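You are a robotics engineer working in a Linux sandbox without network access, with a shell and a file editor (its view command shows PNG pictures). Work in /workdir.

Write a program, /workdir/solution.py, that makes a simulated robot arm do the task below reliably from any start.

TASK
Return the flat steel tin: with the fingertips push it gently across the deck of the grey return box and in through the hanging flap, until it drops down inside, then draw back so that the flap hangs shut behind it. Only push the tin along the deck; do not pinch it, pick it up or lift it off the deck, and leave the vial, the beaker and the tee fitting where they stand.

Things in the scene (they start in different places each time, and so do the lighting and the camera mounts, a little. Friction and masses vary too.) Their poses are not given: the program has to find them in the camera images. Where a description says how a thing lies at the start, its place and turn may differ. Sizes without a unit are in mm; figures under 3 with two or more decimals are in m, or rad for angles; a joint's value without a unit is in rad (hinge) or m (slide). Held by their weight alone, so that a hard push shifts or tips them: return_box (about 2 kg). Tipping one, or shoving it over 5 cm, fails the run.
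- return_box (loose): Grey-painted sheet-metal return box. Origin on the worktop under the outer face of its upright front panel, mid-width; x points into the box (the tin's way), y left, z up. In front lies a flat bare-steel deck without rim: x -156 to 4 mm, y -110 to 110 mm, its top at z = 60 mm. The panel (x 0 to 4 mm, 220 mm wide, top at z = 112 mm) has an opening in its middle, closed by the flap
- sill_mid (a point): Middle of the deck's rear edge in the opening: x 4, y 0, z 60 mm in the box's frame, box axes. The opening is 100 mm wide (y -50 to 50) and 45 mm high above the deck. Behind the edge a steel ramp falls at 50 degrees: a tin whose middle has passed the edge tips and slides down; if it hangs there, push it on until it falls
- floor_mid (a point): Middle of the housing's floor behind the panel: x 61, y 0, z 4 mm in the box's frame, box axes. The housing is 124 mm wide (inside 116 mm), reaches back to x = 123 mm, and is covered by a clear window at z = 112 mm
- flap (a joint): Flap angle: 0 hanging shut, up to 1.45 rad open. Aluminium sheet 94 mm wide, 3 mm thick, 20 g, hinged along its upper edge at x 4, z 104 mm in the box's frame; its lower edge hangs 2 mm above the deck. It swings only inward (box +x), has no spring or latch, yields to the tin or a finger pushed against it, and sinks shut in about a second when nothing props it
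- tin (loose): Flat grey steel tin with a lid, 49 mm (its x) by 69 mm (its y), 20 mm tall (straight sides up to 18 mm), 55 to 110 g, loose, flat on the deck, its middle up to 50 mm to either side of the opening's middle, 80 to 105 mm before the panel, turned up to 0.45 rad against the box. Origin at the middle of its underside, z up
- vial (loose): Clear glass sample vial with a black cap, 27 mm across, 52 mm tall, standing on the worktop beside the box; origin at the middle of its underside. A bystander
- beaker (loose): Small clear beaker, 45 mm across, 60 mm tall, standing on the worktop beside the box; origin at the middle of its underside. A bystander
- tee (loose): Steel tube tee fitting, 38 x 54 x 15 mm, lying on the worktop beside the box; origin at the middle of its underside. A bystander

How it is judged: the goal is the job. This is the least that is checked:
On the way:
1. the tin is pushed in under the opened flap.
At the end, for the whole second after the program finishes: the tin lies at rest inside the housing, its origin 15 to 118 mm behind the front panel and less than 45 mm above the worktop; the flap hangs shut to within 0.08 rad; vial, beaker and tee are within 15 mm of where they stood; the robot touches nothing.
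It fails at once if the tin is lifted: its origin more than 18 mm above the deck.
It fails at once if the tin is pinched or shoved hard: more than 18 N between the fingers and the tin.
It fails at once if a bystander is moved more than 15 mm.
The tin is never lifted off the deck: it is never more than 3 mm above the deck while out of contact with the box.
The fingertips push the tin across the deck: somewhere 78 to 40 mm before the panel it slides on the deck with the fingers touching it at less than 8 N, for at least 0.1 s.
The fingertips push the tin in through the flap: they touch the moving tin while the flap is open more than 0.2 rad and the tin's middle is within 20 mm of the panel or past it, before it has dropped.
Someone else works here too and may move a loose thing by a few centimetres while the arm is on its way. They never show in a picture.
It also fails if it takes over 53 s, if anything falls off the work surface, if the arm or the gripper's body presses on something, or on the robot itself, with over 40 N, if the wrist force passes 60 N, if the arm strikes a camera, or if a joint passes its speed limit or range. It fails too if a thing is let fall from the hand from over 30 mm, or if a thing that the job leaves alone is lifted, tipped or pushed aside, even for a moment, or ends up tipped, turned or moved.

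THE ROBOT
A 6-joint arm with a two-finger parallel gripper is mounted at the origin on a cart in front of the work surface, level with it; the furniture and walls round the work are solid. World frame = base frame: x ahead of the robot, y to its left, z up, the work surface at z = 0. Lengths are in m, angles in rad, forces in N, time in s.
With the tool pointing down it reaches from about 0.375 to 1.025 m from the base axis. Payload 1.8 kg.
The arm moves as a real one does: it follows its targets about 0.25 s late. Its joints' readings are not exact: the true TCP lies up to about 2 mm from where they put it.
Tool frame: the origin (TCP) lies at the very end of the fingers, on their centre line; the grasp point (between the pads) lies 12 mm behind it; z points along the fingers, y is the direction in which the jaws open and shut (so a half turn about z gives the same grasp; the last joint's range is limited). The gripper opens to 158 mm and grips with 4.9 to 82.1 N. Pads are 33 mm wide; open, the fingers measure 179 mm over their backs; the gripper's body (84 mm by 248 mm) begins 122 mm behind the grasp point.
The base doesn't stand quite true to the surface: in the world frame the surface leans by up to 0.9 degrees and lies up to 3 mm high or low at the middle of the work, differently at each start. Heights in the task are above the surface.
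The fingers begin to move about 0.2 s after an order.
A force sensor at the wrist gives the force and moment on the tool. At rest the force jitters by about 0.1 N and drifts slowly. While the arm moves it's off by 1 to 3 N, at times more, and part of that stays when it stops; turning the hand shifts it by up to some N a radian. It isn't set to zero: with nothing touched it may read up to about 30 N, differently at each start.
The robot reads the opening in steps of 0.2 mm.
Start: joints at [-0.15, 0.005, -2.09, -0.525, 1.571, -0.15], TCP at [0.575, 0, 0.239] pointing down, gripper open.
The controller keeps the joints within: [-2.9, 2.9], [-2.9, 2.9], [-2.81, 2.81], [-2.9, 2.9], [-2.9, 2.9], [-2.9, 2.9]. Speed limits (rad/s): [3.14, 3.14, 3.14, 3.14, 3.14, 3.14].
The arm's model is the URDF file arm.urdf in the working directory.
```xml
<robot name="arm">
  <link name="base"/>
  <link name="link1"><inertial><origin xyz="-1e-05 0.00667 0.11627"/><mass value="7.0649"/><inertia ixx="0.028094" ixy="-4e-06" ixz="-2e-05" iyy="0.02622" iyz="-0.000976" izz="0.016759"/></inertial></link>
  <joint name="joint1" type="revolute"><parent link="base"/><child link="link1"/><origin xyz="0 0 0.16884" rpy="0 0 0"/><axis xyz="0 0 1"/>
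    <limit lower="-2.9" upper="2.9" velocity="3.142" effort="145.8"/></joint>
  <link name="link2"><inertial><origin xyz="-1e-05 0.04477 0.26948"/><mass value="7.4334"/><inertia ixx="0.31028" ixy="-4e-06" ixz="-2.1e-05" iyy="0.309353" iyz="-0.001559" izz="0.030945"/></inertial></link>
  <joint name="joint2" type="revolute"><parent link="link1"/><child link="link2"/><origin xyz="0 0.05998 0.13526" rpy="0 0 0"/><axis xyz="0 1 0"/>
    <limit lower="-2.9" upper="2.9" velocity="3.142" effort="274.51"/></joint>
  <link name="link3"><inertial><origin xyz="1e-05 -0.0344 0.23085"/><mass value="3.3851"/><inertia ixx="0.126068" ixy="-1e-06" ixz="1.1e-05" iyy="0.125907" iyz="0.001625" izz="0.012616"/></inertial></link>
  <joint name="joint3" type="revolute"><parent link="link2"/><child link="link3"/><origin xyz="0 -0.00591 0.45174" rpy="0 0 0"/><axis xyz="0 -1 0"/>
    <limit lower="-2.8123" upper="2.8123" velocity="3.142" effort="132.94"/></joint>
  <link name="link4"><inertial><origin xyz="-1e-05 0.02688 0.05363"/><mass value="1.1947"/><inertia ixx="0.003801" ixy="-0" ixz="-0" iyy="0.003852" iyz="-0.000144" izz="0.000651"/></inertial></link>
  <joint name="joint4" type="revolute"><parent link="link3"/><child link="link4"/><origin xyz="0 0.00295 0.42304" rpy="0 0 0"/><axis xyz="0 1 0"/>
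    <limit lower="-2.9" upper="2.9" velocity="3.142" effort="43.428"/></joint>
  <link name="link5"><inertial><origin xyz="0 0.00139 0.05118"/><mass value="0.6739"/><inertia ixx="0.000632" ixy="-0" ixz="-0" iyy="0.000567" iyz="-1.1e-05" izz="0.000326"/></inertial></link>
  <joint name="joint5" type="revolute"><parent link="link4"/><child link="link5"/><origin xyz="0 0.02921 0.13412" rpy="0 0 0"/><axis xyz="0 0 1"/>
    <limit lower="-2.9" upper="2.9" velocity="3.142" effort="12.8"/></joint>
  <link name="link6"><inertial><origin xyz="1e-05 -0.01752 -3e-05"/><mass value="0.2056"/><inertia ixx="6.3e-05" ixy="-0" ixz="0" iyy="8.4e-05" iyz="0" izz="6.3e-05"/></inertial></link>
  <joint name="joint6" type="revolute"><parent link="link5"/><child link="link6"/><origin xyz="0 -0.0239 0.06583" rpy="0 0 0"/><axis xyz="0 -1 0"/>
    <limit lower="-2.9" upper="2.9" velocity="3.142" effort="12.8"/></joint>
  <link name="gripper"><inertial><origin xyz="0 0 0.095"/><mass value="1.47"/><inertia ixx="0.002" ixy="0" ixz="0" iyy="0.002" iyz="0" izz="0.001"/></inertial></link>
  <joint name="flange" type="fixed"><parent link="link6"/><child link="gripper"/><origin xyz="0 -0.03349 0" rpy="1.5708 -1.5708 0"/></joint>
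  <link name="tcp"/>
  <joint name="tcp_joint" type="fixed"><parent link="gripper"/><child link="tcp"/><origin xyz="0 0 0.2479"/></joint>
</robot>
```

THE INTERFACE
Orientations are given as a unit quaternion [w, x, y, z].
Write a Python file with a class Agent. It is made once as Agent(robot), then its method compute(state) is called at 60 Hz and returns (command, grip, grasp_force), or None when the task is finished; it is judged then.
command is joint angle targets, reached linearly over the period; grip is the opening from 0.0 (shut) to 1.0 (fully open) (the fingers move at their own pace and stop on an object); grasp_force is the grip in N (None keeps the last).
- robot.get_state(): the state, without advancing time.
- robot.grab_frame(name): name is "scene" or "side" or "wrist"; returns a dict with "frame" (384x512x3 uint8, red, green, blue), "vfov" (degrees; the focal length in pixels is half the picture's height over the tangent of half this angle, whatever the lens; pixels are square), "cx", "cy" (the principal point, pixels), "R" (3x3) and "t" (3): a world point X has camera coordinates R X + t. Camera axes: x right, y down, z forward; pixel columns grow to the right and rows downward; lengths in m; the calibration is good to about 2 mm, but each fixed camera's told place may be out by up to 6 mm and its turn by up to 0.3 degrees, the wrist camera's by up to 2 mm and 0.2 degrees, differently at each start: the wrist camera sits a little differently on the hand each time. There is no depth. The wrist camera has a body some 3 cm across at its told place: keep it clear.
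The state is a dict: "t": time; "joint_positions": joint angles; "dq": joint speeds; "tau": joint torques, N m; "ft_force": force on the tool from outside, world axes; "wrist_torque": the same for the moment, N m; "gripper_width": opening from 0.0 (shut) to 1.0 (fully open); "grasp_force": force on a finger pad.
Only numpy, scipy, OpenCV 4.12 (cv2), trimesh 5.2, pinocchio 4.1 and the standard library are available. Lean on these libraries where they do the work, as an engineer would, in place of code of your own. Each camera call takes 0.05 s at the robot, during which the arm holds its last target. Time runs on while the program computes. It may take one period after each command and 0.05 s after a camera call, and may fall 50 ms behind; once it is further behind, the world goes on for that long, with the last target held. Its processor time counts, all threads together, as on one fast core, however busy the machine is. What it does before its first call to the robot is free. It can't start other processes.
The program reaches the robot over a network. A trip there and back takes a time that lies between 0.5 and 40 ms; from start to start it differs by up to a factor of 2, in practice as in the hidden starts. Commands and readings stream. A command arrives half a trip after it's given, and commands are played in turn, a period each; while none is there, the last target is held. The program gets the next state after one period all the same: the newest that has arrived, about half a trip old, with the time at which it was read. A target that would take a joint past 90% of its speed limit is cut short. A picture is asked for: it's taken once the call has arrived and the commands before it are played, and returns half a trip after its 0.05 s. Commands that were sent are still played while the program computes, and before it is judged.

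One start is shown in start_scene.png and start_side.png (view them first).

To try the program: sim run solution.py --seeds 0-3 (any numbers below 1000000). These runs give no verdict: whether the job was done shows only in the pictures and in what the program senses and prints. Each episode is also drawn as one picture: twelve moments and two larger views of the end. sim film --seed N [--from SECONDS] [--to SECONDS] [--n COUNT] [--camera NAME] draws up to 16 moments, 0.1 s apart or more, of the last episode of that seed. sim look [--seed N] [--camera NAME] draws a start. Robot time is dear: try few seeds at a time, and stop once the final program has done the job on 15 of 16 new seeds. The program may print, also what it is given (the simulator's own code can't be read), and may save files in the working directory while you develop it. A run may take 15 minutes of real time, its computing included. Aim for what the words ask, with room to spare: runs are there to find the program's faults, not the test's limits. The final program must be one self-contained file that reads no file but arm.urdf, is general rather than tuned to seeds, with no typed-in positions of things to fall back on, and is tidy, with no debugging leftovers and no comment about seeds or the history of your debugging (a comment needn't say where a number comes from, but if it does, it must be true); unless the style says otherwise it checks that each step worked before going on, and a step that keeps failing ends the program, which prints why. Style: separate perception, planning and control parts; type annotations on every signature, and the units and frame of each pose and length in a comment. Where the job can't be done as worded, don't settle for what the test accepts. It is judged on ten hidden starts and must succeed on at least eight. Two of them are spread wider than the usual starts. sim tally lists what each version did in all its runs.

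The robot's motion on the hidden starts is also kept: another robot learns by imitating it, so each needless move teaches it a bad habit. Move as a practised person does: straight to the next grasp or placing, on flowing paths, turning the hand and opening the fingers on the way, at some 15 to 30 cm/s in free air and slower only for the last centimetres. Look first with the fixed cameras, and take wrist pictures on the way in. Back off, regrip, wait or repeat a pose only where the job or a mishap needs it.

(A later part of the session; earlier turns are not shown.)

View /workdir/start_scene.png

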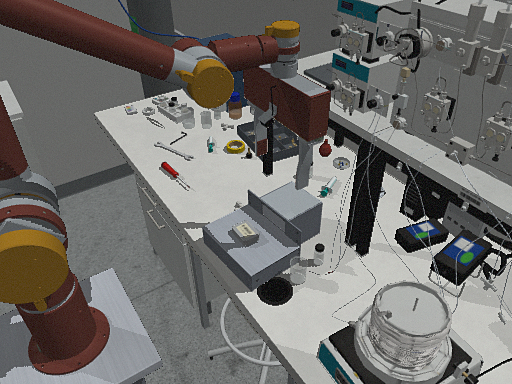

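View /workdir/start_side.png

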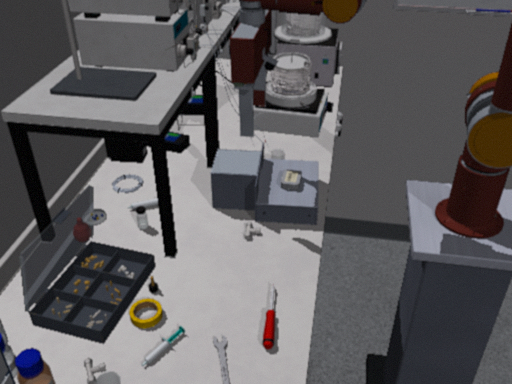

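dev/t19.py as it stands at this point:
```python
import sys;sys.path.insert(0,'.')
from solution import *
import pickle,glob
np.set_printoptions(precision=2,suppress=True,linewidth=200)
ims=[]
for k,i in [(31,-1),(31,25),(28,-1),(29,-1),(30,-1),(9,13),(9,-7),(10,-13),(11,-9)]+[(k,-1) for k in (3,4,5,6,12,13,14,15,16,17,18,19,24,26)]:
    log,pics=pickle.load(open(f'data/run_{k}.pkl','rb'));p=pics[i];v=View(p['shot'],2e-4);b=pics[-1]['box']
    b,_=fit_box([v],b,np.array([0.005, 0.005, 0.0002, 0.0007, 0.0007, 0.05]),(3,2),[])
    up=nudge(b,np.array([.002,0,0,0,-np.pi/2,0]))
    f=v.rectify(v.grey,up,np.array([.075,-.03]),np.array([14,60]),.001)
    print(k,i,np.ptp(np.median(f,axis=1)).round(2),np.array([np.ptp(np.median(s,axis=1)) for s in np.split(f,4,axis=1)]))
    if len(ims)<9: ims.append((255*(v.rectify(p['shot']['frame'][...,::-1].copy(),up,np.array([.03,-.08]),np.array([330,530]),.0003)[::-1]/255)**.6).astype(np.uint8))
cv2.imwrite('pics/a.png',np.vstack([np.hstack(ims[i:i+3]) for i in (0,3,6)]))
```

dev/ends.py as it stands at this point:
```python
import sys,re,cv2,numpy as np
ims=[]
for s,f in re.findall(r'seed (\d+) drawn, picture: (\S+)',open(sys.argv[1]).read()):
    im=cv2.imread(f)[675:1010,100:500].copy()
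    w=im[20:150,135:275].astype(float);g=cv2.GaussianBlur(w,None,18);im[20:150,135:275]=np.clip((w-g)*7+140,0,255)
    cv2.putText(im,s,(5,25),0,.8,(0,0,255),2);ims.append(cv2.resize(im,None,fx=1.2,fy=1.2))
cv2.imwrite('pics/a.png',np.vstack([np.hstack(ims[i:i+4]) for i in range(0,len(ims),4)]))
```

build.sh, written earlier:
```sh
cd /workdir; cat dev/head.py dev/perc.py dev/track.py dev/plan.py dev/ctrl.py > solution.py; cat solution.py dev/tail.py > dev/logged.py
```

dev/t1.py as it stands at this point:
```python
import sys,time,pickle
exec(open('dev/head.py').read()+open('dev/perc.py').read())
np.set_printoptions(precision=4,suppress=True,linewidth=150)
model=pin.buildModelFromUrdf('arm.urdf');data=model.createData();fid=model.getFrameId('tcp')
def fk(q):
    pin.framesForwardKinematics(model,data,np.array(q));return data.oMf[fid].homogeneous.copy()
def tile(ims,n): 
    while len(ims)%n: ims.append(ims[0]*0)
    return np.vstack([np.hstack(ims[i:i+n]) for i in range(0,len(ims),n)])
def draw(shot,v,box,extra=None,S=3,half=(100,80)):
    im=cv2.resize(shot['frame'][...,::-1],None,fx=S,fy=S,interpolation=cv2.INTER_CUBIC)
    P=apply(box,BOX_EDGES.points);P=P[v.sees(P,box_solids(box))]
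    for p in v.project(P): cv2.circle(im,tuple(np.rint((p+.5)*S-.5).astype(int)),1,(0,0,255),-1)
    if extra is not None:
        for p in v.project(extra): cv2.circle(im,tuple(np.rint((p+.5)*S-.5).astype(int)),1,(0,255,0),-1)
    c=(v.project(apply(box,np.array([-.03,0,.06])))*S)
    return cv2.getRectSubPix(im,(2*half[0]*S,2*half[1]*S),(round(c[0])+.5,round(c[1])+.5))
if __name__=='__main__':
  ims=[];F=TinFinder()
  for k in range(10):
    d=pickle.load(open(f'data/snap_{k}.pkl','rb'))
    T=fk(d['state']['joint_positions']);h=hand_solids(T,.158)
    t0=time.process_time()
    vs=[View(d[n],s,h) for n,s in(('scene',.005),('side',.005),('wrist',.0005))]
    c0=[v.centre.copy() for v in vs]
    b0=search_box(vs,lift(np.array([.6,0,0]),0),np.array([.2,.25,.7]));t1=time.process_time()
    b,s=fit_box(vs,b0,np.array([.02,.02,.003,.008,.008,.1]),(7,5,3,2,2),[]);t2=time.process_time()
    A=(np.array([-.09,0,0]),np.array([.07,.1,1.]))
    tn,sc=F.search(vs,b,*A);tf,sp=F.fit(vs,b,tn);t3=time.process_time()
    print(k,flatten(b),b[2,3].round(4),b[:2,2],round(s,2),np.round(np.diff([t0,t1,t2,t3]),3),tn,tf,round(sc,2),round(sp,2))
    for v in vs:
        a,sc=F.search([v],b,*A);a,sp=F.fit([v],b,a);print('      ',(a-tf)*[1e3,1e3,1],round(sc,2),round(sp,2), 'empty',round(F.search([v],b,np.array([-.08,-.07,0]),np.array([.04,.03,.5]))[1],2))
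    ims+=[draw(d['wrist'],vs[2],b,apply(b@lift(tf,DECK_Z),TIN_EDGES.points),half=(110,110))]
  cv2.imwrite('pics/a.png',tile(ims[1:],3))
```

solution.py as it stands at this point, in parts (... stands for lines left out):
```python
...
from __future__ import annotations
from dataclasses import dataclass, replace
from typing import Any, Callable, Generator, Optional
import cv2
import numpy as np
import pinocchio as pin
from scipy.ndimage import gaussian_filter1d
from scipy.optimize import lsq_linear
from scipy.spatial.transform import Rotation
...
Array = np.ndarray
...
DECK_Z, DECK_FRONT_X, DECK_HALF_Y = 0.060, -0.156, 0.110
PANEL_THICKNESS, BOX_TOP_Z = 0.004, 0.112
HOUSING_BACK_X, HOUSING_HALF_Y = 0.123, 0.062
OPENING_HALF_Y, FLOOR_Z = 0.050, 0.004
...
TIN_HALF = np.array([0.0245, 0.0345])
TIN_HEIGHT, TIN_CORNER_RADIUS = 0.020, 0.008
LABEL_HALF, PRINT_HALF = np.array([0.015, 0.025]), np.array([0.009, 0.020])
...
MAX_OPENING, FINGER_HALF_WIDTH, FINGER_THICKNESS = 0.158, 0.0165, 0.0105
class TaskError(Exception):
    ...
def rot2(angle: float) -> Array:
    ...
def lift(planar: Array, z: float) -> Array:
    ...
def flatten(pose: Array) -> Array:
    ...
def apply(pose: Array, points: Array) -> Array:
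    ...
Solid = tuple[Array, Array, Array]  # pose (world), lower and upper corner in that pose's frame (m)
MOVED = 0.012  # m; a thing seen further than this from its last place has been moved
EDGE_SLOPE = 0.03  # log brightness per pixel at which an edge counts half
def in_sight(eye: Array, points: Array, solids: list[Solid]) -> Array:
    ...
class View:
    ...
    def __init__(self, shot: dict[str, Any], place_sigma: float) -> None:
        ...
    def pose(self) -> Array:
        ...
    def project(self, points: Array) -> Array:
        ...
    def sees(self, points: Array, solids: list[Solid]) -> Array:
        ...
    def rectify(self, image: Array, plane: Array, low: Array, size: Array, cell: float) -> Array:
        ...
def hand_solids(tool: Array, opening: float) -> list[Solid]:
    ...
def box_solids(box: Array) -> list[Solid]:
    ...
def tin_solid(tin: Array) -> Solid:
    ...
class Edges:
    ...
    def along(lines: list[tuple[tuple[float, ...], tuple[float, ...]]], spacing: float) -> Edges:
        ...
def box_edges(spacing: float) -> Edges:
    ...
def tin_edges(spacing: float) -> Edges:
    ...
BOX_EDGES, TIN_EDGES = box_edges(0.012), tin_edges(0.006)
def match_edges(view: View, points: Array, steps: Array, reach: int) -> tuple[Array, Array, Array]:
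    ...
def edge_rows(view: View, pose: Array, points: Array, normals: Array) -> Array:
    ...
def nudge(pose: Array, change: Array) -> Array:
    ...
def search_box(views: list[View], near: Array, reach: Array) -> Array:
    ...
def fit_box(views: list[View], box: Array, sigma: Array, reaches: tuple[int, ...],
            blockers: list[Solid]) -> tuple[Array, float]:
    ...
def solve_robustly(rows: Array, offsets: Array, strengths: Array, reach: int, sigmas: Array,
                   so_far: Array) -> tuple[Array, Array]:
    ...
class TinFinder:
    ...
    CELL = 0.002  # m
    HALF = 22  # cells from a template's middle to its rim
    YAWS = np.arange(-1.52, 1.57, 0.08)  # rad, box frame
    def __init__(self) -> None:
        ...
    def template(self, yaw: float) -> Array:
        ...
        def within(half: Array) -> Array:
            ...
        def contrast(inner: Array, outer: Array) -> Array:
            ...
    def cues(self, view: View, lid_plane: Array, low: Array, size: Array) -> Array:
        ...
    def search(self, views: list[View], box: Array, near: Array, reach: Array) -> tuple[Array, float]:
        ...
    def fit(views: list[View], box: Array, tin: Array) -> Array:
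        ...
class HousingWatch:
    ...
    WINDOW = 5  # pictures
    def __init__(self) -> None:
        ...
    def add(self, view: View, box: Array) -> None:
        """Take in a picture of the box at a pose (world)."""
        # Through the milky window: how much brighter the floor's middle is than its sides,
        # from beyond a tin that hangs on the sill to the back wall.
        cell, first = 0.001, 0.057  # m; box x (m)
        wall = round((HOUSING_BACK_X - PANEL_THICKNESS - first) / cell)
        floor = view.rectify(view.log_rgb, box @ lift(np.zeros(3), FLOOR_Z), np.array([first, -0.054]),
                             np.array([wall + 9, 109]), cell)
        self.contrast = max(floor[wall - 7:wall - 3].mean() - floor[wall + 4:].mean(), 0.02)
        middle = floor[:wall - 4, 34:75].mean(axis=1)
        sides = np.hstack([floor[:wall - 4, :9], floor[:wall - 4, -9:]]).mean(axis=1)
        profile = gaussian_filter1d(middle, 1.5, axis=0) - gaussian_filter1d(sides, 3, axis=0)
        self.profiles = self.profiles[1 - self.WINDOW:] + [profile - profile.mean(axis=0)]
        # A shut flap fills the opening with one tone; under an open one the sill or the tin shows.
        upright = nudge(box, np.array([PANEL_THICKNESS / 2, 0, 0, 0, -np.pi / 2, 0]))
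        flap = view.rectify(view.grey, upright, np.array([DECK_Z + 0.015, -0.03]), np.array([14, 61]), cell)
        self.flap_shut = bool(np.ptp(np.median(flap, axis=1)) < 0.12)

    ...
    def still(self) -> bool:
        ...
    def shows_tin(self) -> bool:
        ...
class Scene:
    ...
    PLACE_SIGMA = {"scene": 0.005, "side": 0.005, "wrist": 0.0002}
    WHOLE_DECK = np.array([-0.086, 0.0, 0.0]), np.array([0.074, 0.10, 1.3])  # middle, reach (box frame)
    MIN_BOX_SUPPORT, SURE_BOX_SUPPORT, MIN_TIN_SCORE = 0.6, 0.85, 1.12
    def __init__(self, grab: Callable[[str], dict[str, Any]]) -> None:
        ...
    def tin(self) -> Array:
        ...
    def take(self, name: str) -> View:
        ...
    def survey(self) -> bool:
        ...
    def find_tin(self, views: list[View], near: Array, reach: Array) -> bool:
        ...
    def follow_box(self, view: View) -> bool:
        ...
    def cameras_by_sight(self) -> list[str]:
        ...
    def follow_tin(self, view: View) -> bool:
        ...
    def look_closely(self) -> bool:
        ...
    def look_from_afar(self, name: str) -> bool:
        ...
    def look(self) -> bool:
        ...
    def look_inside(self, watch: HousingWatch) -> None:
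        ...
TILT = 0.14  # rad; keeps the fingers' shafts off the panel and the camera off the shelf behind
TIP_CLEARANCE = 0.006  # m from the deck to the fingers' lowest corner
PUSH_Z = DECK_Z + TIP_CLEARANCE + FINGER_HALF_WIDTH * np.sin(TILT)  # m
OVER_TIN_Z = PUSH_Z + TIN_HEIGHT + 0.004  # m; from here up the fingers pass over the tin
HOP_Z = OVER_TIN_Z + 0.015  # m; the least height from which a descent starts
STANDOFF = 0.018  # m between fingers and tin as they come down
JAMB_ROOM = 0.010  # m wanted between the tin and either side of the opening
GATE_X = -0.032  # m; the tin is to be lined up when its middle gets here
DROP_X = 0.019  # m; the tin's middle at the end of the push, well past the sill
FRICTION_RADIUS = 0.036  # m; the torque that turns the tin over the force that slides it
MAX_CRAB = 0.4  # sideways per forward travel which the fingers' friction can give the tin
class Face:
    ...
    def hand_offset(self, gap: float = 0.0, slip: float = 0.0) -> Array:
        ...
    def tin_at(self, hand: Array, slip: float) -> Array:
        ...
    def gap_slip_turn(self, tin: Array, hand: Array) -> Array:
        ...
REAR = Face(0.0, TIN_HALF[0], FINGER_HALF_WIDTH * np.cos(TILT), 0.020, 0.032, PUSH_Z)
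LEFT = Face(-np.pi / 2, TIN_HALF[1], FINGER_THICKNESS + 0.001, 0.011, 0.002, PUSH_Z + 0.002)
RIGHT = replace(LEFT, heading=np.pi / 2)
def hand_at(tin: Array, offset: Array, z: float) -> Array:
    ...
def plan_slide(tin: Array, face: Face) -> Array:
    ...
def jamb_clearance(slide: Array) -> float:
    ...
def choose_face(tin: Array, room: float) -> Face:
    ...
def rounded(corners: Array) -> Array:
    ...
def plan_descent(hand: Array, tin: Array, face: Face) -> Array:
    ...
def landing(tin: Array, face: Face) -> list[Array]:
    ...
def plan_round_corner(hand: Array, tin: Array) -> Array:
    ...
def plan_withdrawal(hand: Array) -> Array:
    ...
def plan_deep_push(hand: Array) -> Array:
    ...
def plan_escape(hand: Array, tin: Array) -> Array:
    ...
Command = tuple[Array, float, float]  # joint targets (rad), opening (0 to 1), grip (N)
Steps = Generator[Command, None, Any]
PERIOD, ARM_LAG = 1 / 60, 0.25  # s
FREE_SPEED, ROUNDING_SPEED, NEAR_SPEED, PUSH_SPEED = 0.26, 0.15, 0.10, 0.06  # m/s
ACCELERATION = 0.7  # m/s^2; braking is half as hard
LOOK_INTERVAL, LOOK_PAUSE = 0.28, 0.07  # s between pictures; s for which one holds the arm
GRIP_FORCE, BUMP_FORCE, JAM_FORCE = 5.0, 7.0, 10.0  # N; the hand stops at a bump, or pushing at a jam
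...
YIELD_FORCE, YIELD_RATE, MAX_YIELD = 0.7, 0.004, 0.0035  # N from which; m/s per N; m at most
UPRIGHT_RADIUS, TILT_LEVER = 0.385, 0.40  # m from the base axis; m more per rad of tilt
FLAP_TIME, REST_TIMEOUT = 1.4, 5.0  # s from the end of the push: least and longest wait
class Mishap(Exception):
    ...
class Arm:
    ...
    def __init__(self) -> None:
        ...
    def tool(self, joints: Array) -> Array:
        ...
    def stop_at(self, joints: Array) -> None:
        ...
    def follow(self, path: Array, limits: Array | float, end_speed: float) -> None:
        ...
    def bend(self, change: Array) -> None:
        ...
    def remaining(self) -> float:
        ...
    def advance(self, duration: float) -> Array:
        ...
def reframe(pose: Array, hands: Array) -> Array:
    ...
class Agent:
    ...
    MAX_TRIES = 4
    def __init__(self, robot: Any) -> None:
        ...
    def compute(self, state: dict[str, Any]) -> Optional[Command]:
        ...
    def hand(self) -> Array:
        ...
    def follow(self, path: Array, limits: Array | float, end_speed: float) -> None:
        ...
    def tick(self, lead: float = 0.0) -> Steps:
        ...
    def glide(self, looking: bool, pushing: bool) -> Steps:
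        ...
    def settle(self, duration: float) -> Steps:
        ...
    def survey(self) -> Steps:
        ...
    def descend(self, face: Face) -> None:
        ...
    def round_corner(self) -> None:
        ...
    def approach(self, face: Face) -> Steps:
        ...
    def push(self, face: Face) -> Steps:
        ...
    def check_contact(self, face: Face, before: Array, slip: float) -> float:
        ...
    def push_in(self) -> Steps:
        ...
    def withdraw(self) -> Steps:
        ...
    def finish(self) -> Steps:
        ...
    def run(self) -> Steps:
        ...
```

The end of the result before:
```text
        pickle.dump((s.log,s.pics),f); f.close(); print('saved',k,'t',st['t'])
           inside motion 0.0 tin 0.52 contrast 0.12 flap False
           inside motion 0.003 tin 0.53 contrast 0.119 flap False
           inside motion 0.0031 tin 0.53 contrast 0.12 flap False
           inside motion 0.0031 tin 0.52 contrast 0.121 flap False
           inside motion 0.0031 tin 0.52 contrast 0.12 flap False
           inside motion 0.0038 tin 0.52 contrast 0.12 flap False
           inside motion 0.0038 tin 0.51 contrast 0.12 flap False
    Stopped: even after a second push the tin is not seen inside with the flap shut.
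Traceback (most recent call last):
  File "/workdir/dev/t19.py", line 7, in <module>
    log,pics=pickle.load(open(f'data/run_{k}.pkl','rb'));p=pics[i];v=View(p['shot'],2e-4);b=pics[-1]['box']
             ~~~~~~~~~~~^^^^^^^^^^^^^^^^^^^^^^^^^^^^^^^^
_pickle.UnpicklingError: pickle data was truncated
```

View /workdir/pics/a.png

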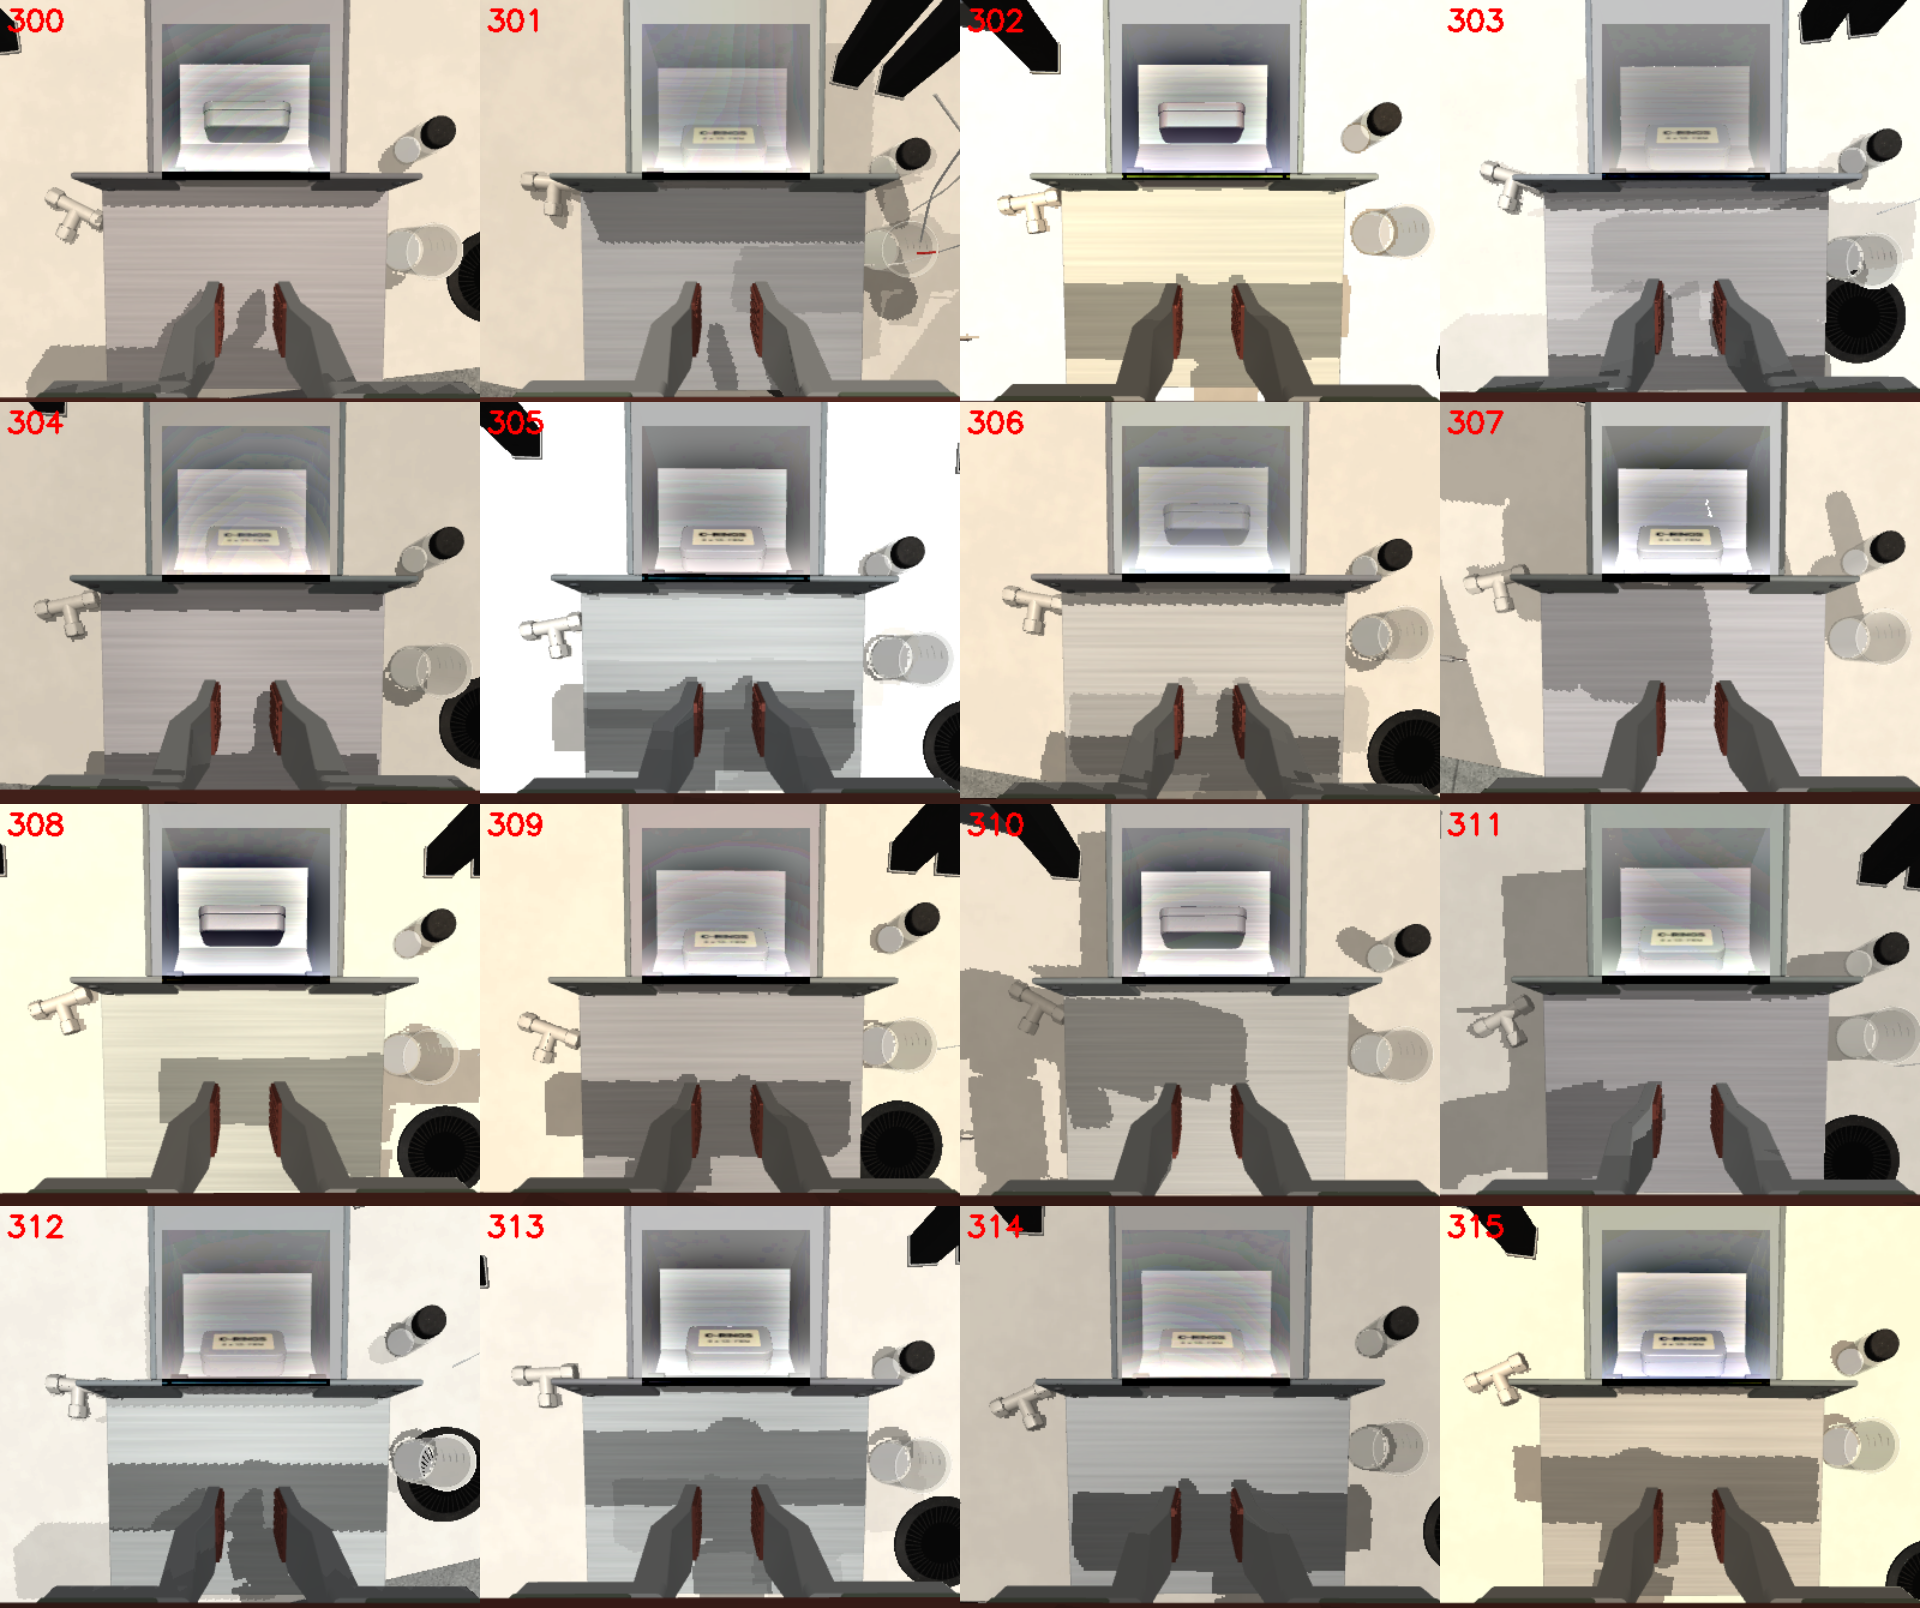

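```bash
cd /workdir; rm data/run_31.pkl; (cat dev/logged.py; cat <<'E'
REST_TIMEOUT=2.0
def _f(s): yield from s.withdraw(); raise TaskError('dev stop')
Agent.finish=_f
E
) > dev/d5.py; sim run dev/d5.py --seeds 307 | grep saved; sed -i 's/(31,25)/(31,-8)/' dev/t19.py; python dev/t19.py
```

View /workdir/pics/a.png

```text
    saved 31 t 6.65
31 -1 0.44 [0.04 0.7  0.07 0.42]
31 -8 0.48 [0.03 0.69 0.06 0.43]
28 -1 0.01 [0.01 0.01 0.02 0.02]
29 -1 0.04 [0.05 0.03 0.04 0.04]
30 -1 0.12 [0.06 0.15 0.13 0.15]
9 13 0.25 [0.07 0.35 0.37 0.12]
9 -7 0.14 [0.14 0.13 0.16 0.15]
10 -13 0.37 [0.73 0.5  0.58 0.28]
11 -9 0.27 [0.4  0.48 0.45 0.22]
3 -1 0.02 [0.05 0.01 0.02 0.02]
4 -1 0.01 [0.02 0.02 0.01 0.01]
5 -1 0.01 [0.01 0.01 0.02 0.03]
6 -1 0.01 [0.01 0.02 0.02 0.02]
12 -1 0.02 [0.02 0.04 0.03 0.01]
13 -1 0.02 [0.03 0.05 0.02 0.02]
14 -1 0.05 [0.04 0.04 0.05 0.05]
15 -1 0.06 [0.07 0.05 0.06 0.06]
16 -1 0.02 [0.02 0.02 0.01 0.13]
17 -1 0.02 [0.02 0.02 0.02 0.02]
18 -1 0.01 [0.02 0.01 0.02 0.02]
19 -1 0.01 [0.01 0.02 0.02 0.02]
24 -1 0.01 [0.03 0.01 0.01 0.02]
26 -1 0.03 [0.05 0.05 0.02 0.03]
```

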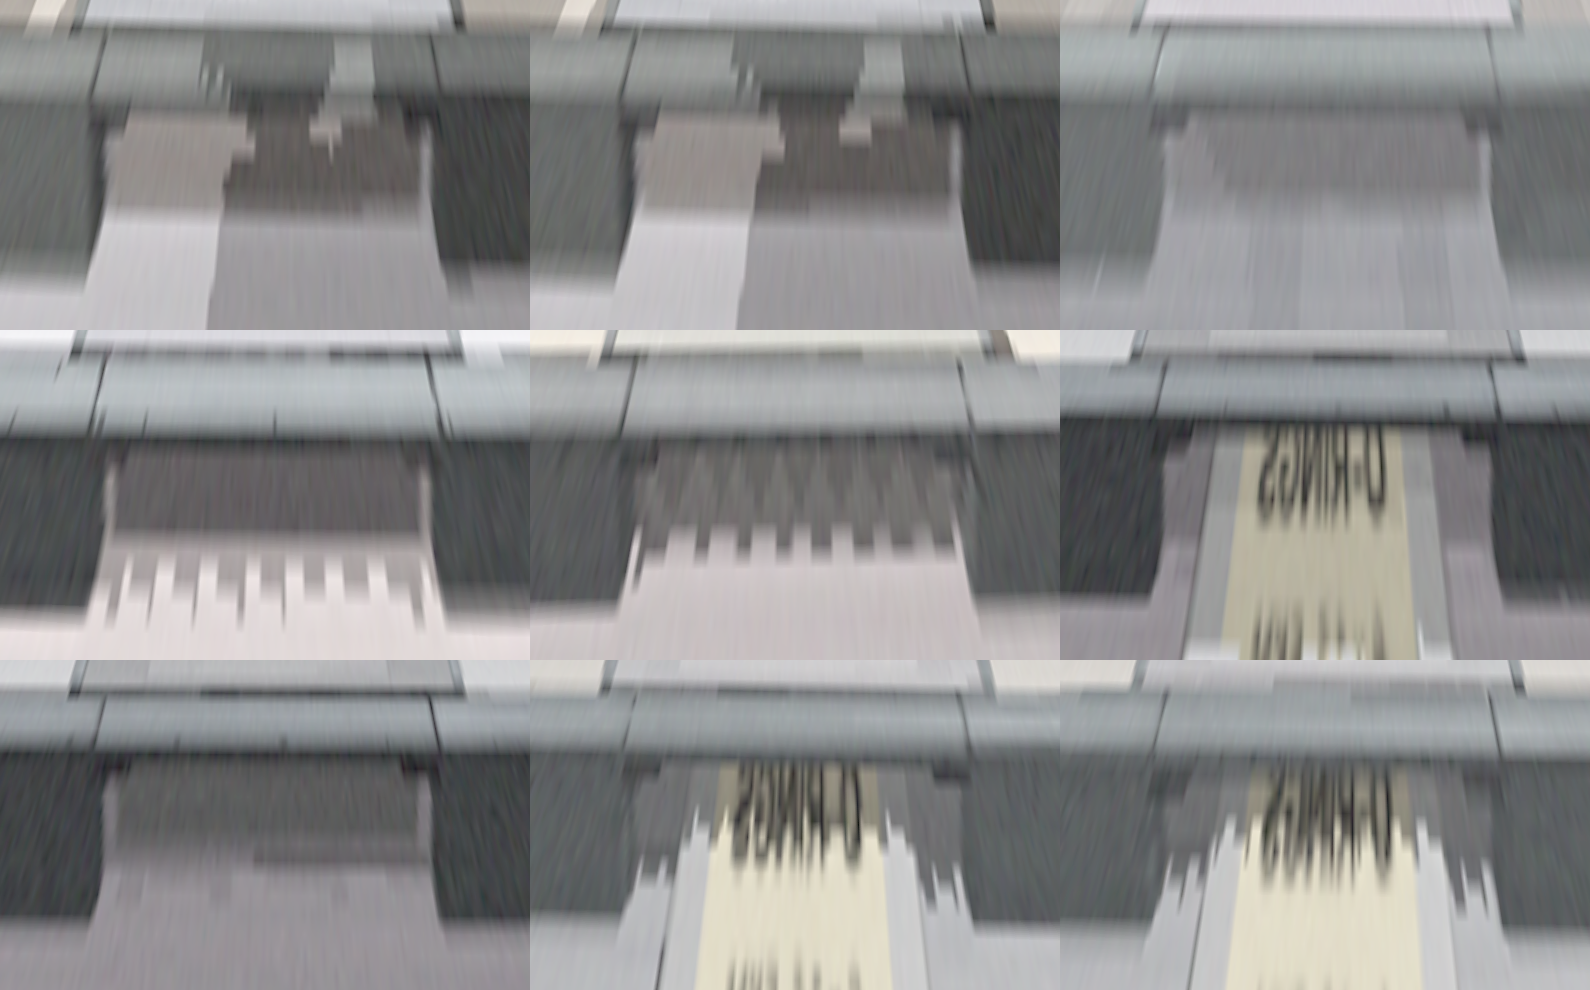

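```bash
cd /workdir; python - <<'E'
def rep(s,a,b):
    assert a in s,a; return s.replace(a,b)
s=open('dev/perc.py').read()
s=rep(s,"        # A shut flap fills the opening with one tone; under an open one the sill or the tin shows.\n","        # A shut flap has one tone from top to bottom, except where a shadow's edge crosses it;\n        # under a flap that is ajar the sill shows all the way across.\n")
s=rep(s,"np.array([14, 61]), cell)","np.array([14, 60]), cell)")
s=rep(s,"bool(np.ptp(np.median(flap, axis=1)) < 0.12)","any(np.ptp(np.median(strip, axis=1)) < 0.12 for strip in np.hsplit(flap, 4))")
open('dev/perc.py','w').write(s)
E
sh dev/build.sh; f(){ grep -vE "printed|picture" $1 | sed 's/peaks.*: {/{/' | paste -sd' ' | sed 's/seed /\nseed /g' | cut -c1-260; }; sim run solution.py --seeds 307 > o.txt; f o.txt; sim run solution.py --seeds 400-407 > out6.txt; sim run solution.py --seeds 408-415 >> out6.txt; f out6.txt; python dev/ends.py out6.txt
```

View /workdir/pics/a.png

```text

seed 307: ran (7.37 s, 0.23 s of it while the program computed)   {'wrist_N': 3.48, 'joint_speed': 0.28}     Done: the tin lies in the housing and the hand has drawn back. 1 run

seed 400: ran (7.39 s, 0.22 s of it while the program computed)   {'wrist_N': 4.23, 'joint_speed': 0.25}     Done: the tin lies in the housing and the hand has drawn back. 
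seed 401: ran (7.38 s, 0.24 s of it while the program computed)   {'wrist_N': 3.46, 'joint_speed': 0.29}     Done: the tin lies in the housing and the hand has drawn back. 
seed 402: ran (7.32 s, 0.25 s of it while the program computed)   {'wrist_N': 2.72, 'joint_speed': 0.34}     Done: the tin lies in the housing and the hand has drawn back. 
seed 403: ran (6.81 s, 0.23 s of it while the program computed)   {'wrist_N': 2.15, 'joint_speed': 0.32}     Done: the tin lies in the housing and the hand has drawn back. 
seed 404: ran (7.0 s, 0.23 s of it while the program computed)   {'wrist_N': 2.56, 'joint_speed': 0.31}     Done: the tin lies in the housing and the hand has drawn back. 
seed 405: ran (6.8 s, 0.23 s of it while the program computed)   {'wrist_N': 2.61, 'joint_speed': 0.27}     Done: the tin lies in the housing and the hand has drawn back. 
seed 406: ran (8.92 s, 0.23 s of it while the program computed)   {'wrist_N': 2.47, 'joint_speed': 0.33}     Done: the tin lies in the housing and the hand has drawn back. 
seed 407: ran (7.05 s, 0.23 s of it while the program computed)   {'wrist_N': 2.73, 'joint_speed': 0.28}     Done: the tin lies in the housing and the hand has drawn back. 8 run 
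seed 408: ran (7.05 s, 0.23 s of it while the program computed)   {'wrist_N': 4.15, 'joint_speed': 0.31}     Done: the tin lies in the housing and the hand has drawn back. 
seed 409: ran (8.19 s, 0.23 s of it while the program computed)   {'wrist_N': 2.97, 'joint_speed': 0.38}     Done: the tin lies in the housing and the hand has drawn back. 
seed 410: ran (7.12 s, 0.23 s of it while the program computed)   {'wrist_N': 4.03, 'joint_speed': 0.26}     Done: the tin lies in the housing and the hand has drawn back. 
seed 411: ran (6.87 s, 0.23 s of it while the program computed)   {'wrist_N': 2.42, 'joint_speed': 0.3}     Done: the tin lies in the housing and the hand has drawn back. 
seed 412: ran (8.29 s, 0.21 s of it while the program computed)   {'wrist_N': 2.72, 'joint_speed': 0.39}     Done: the tin lies in the housing and the hand has drawn back. 
seed 413: ran (7.57 s, 0.23 s of it while the program computed)   {'wrist_N': 2.46, 'joint_speed': 0.31}     Done: the tin lies in the housing and the hand has drawn back. 
seed 414: ran (8.86 s, 0.22 s of it while the program computed)   {'wrist_N': 2.5, 'joint_speed': 0.25}     Done: the tin lies in the housing and the hand has drawn back. 
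seed 415: ran (8.87 s, 0.22 s of it while the program computed)   {'wrist_N': 2.95, 'joint_speed': 0.27}     Done: the tin lies in the housing and the hand has drawn back. 8 run
```

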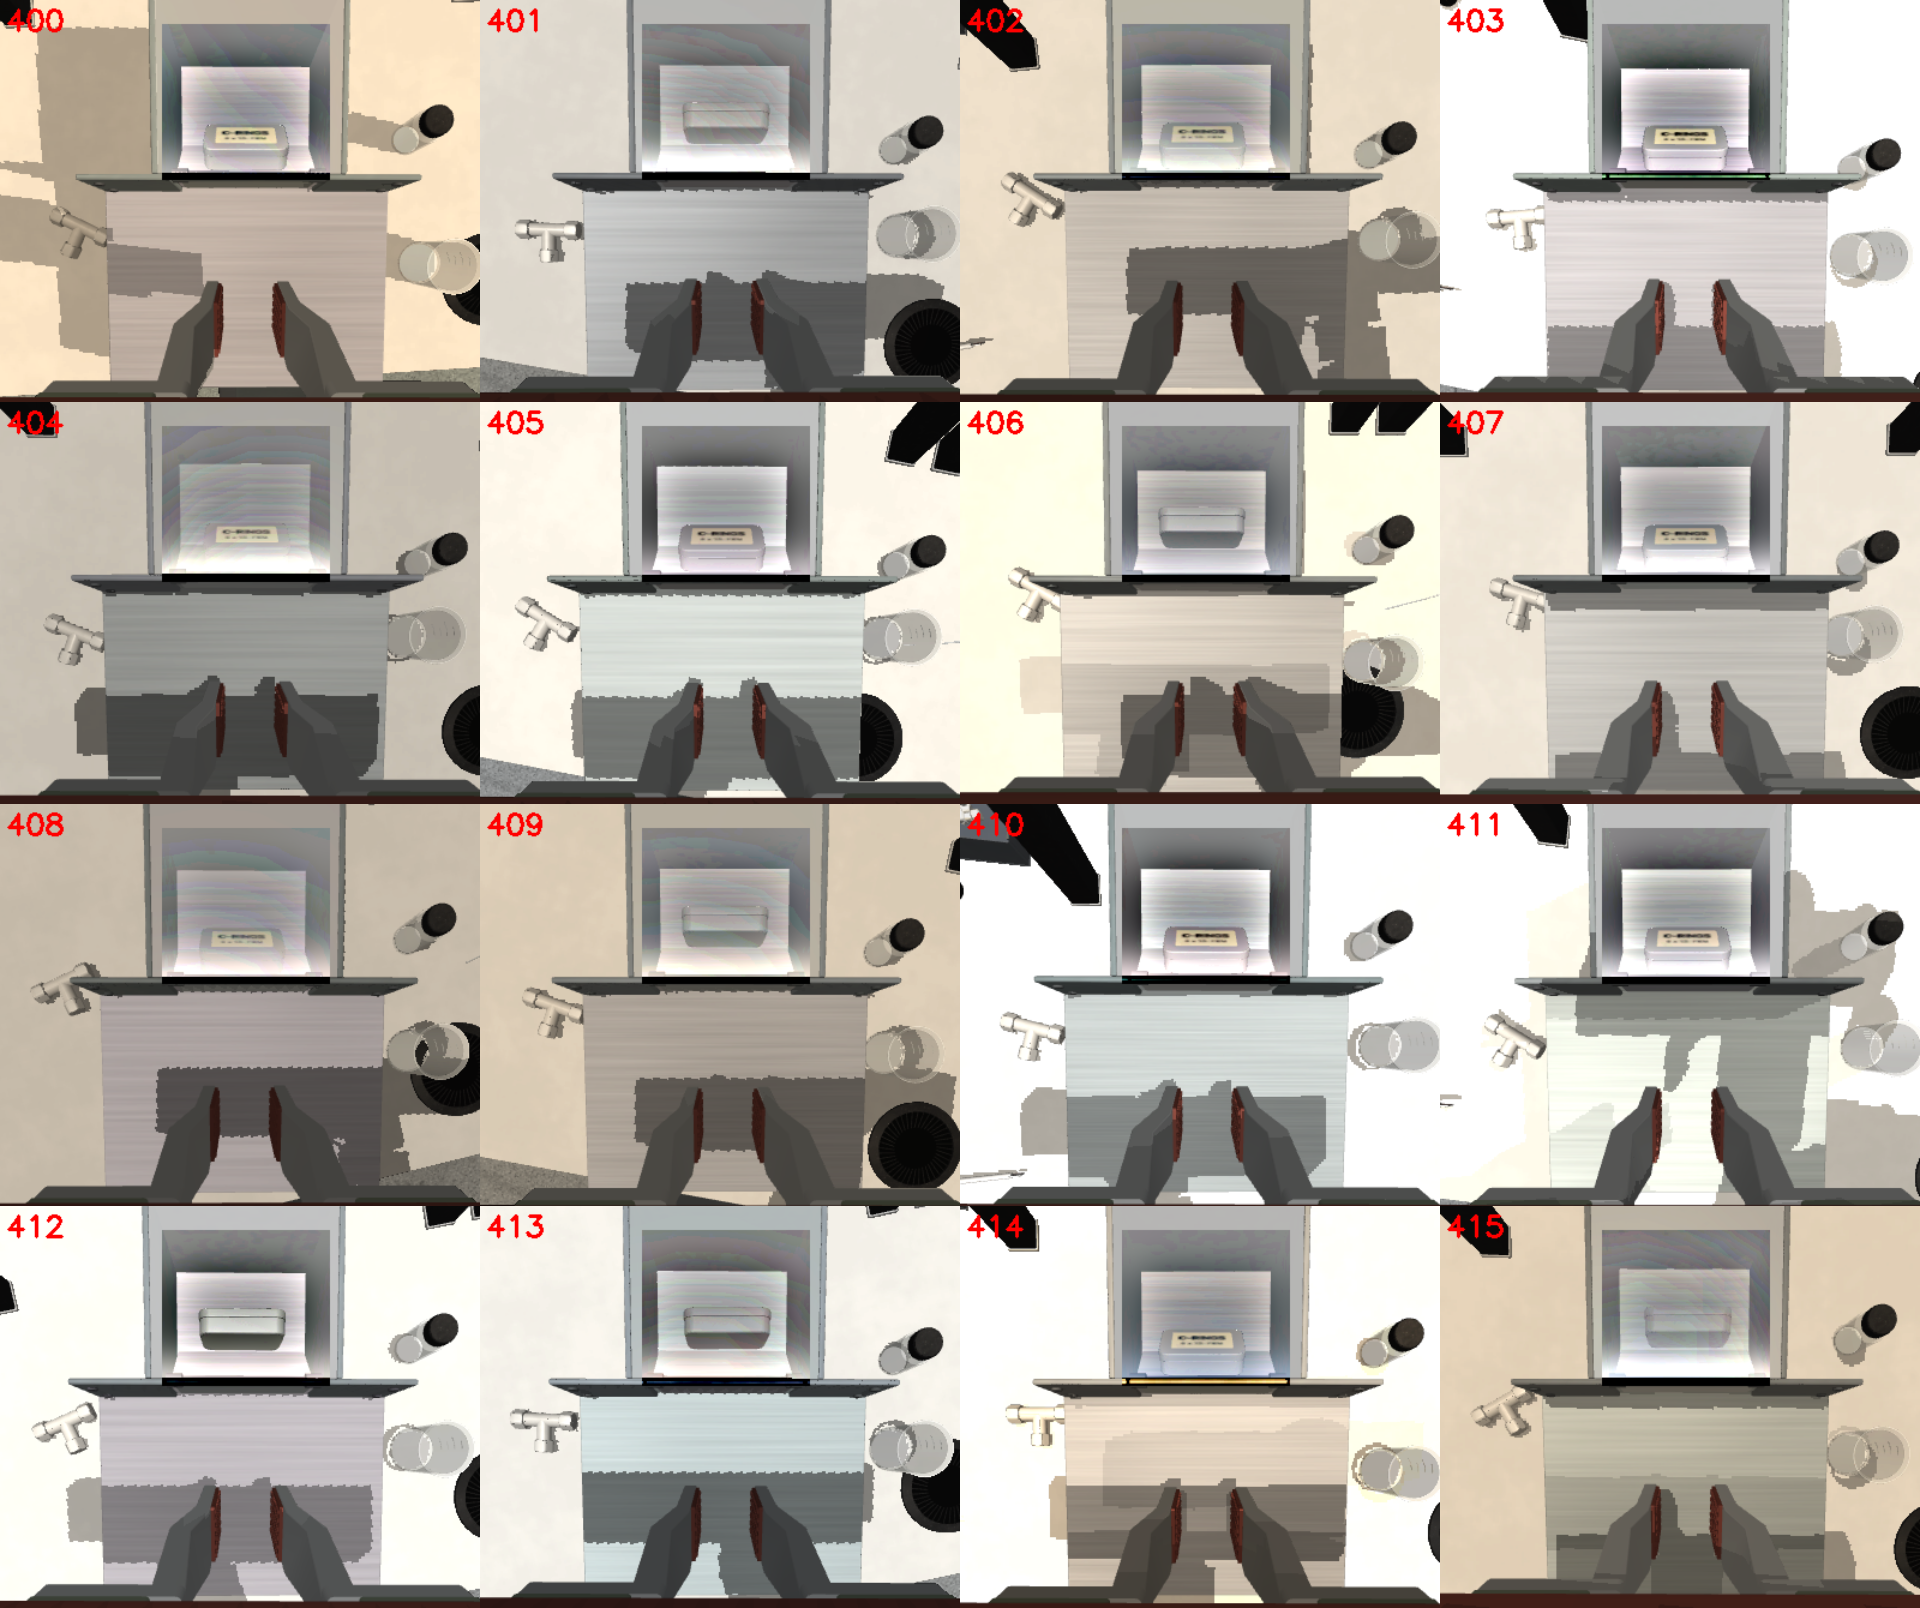

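```bash
cd /workdir; rm -rf __pycache__ o.txt; mv out*.txt dev/; sim tally | tail -30; wc -l solution.py; grep -nE "open\(|pickle|print\(" solution.py
```

```text
versions 1-8: 31 runs
version 9, dev/d1.py: 1 runs, on seeds 14; peak wrist force 4 N, highest fall 9 mm, largest shift of a thing to be left alone 0 mm
version 10, dev/d2.py: 1 runs, on seeds 10; peak wrist force 3 N, highest fall 6 mm, largest shift of a thing to be left alone 0 mm
version 11, dev/d3.py: 1 runs, on seeds 9; peak wrist force 3 N, highest fall 6 mm, largest shift of a thing to be left alone 0 mm
version 12, dev/d4.py: 1 runs, on seeds 16; peak wrist force 3 N, highest fall 8 mm, largest shift of a thing to be left alone 0 mm
version 13, solution.py: 16 runs, on seeds 100-115; peak wrist force 6 N, highest fall 10 mm, largest shift of a thing to be left alone 0 mm
version 14, dev/logged.py: 1 runs, on seeds 108; peak wrist force 6 N, highest fall 6 mm, largest shift of a thing to be left alone 0 mm
version 15, dev/logged.py: 3 runs, on seeds 108,200,211; peak wrist force 7 N, highest fall 7 mm, largest shift of a thing to be left alone 0 mm
version 16, solution.py: 16 runs, on seeds 200-215; peak wrist force 7 N, highest fall 8 mm, largest shift of a thing to be left alone 0 mm
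version 17, dev/logged.py: 4 runs, on seeds 200,211-212,307; peak wrist force 6 N, highest fall 8 mm, largest shift of a thing to be left alone 0 mm
version 18, solution.py: 16 runs, on seeds 300-315; peak wrist force 4 N, highest fall 10 mm, largest shift of a thing to be left alone 0 mm
version 19, dev/d5.py: 1 runs, on seeds 307; peak wrist force 4 N, highest fall 8 mm, largest shift of a thing to be left alone 0 mm
version 20, solution.py as it stands: 17 runs, on seeds 307,400-415; peak wrist force 4 N, highest fall 10 mm, largest shift of a thing to be left alone 0 mm
1037 solution.py
842:            print(f"Stopped: {error}.")
1014:        print("The tin seems to hang in the opening; pushing it on.")
1030:                print("Done: the tin lies in the housing and the hand has drawn back.")
1033:                print(f"Backing off: {mishap}.")
```

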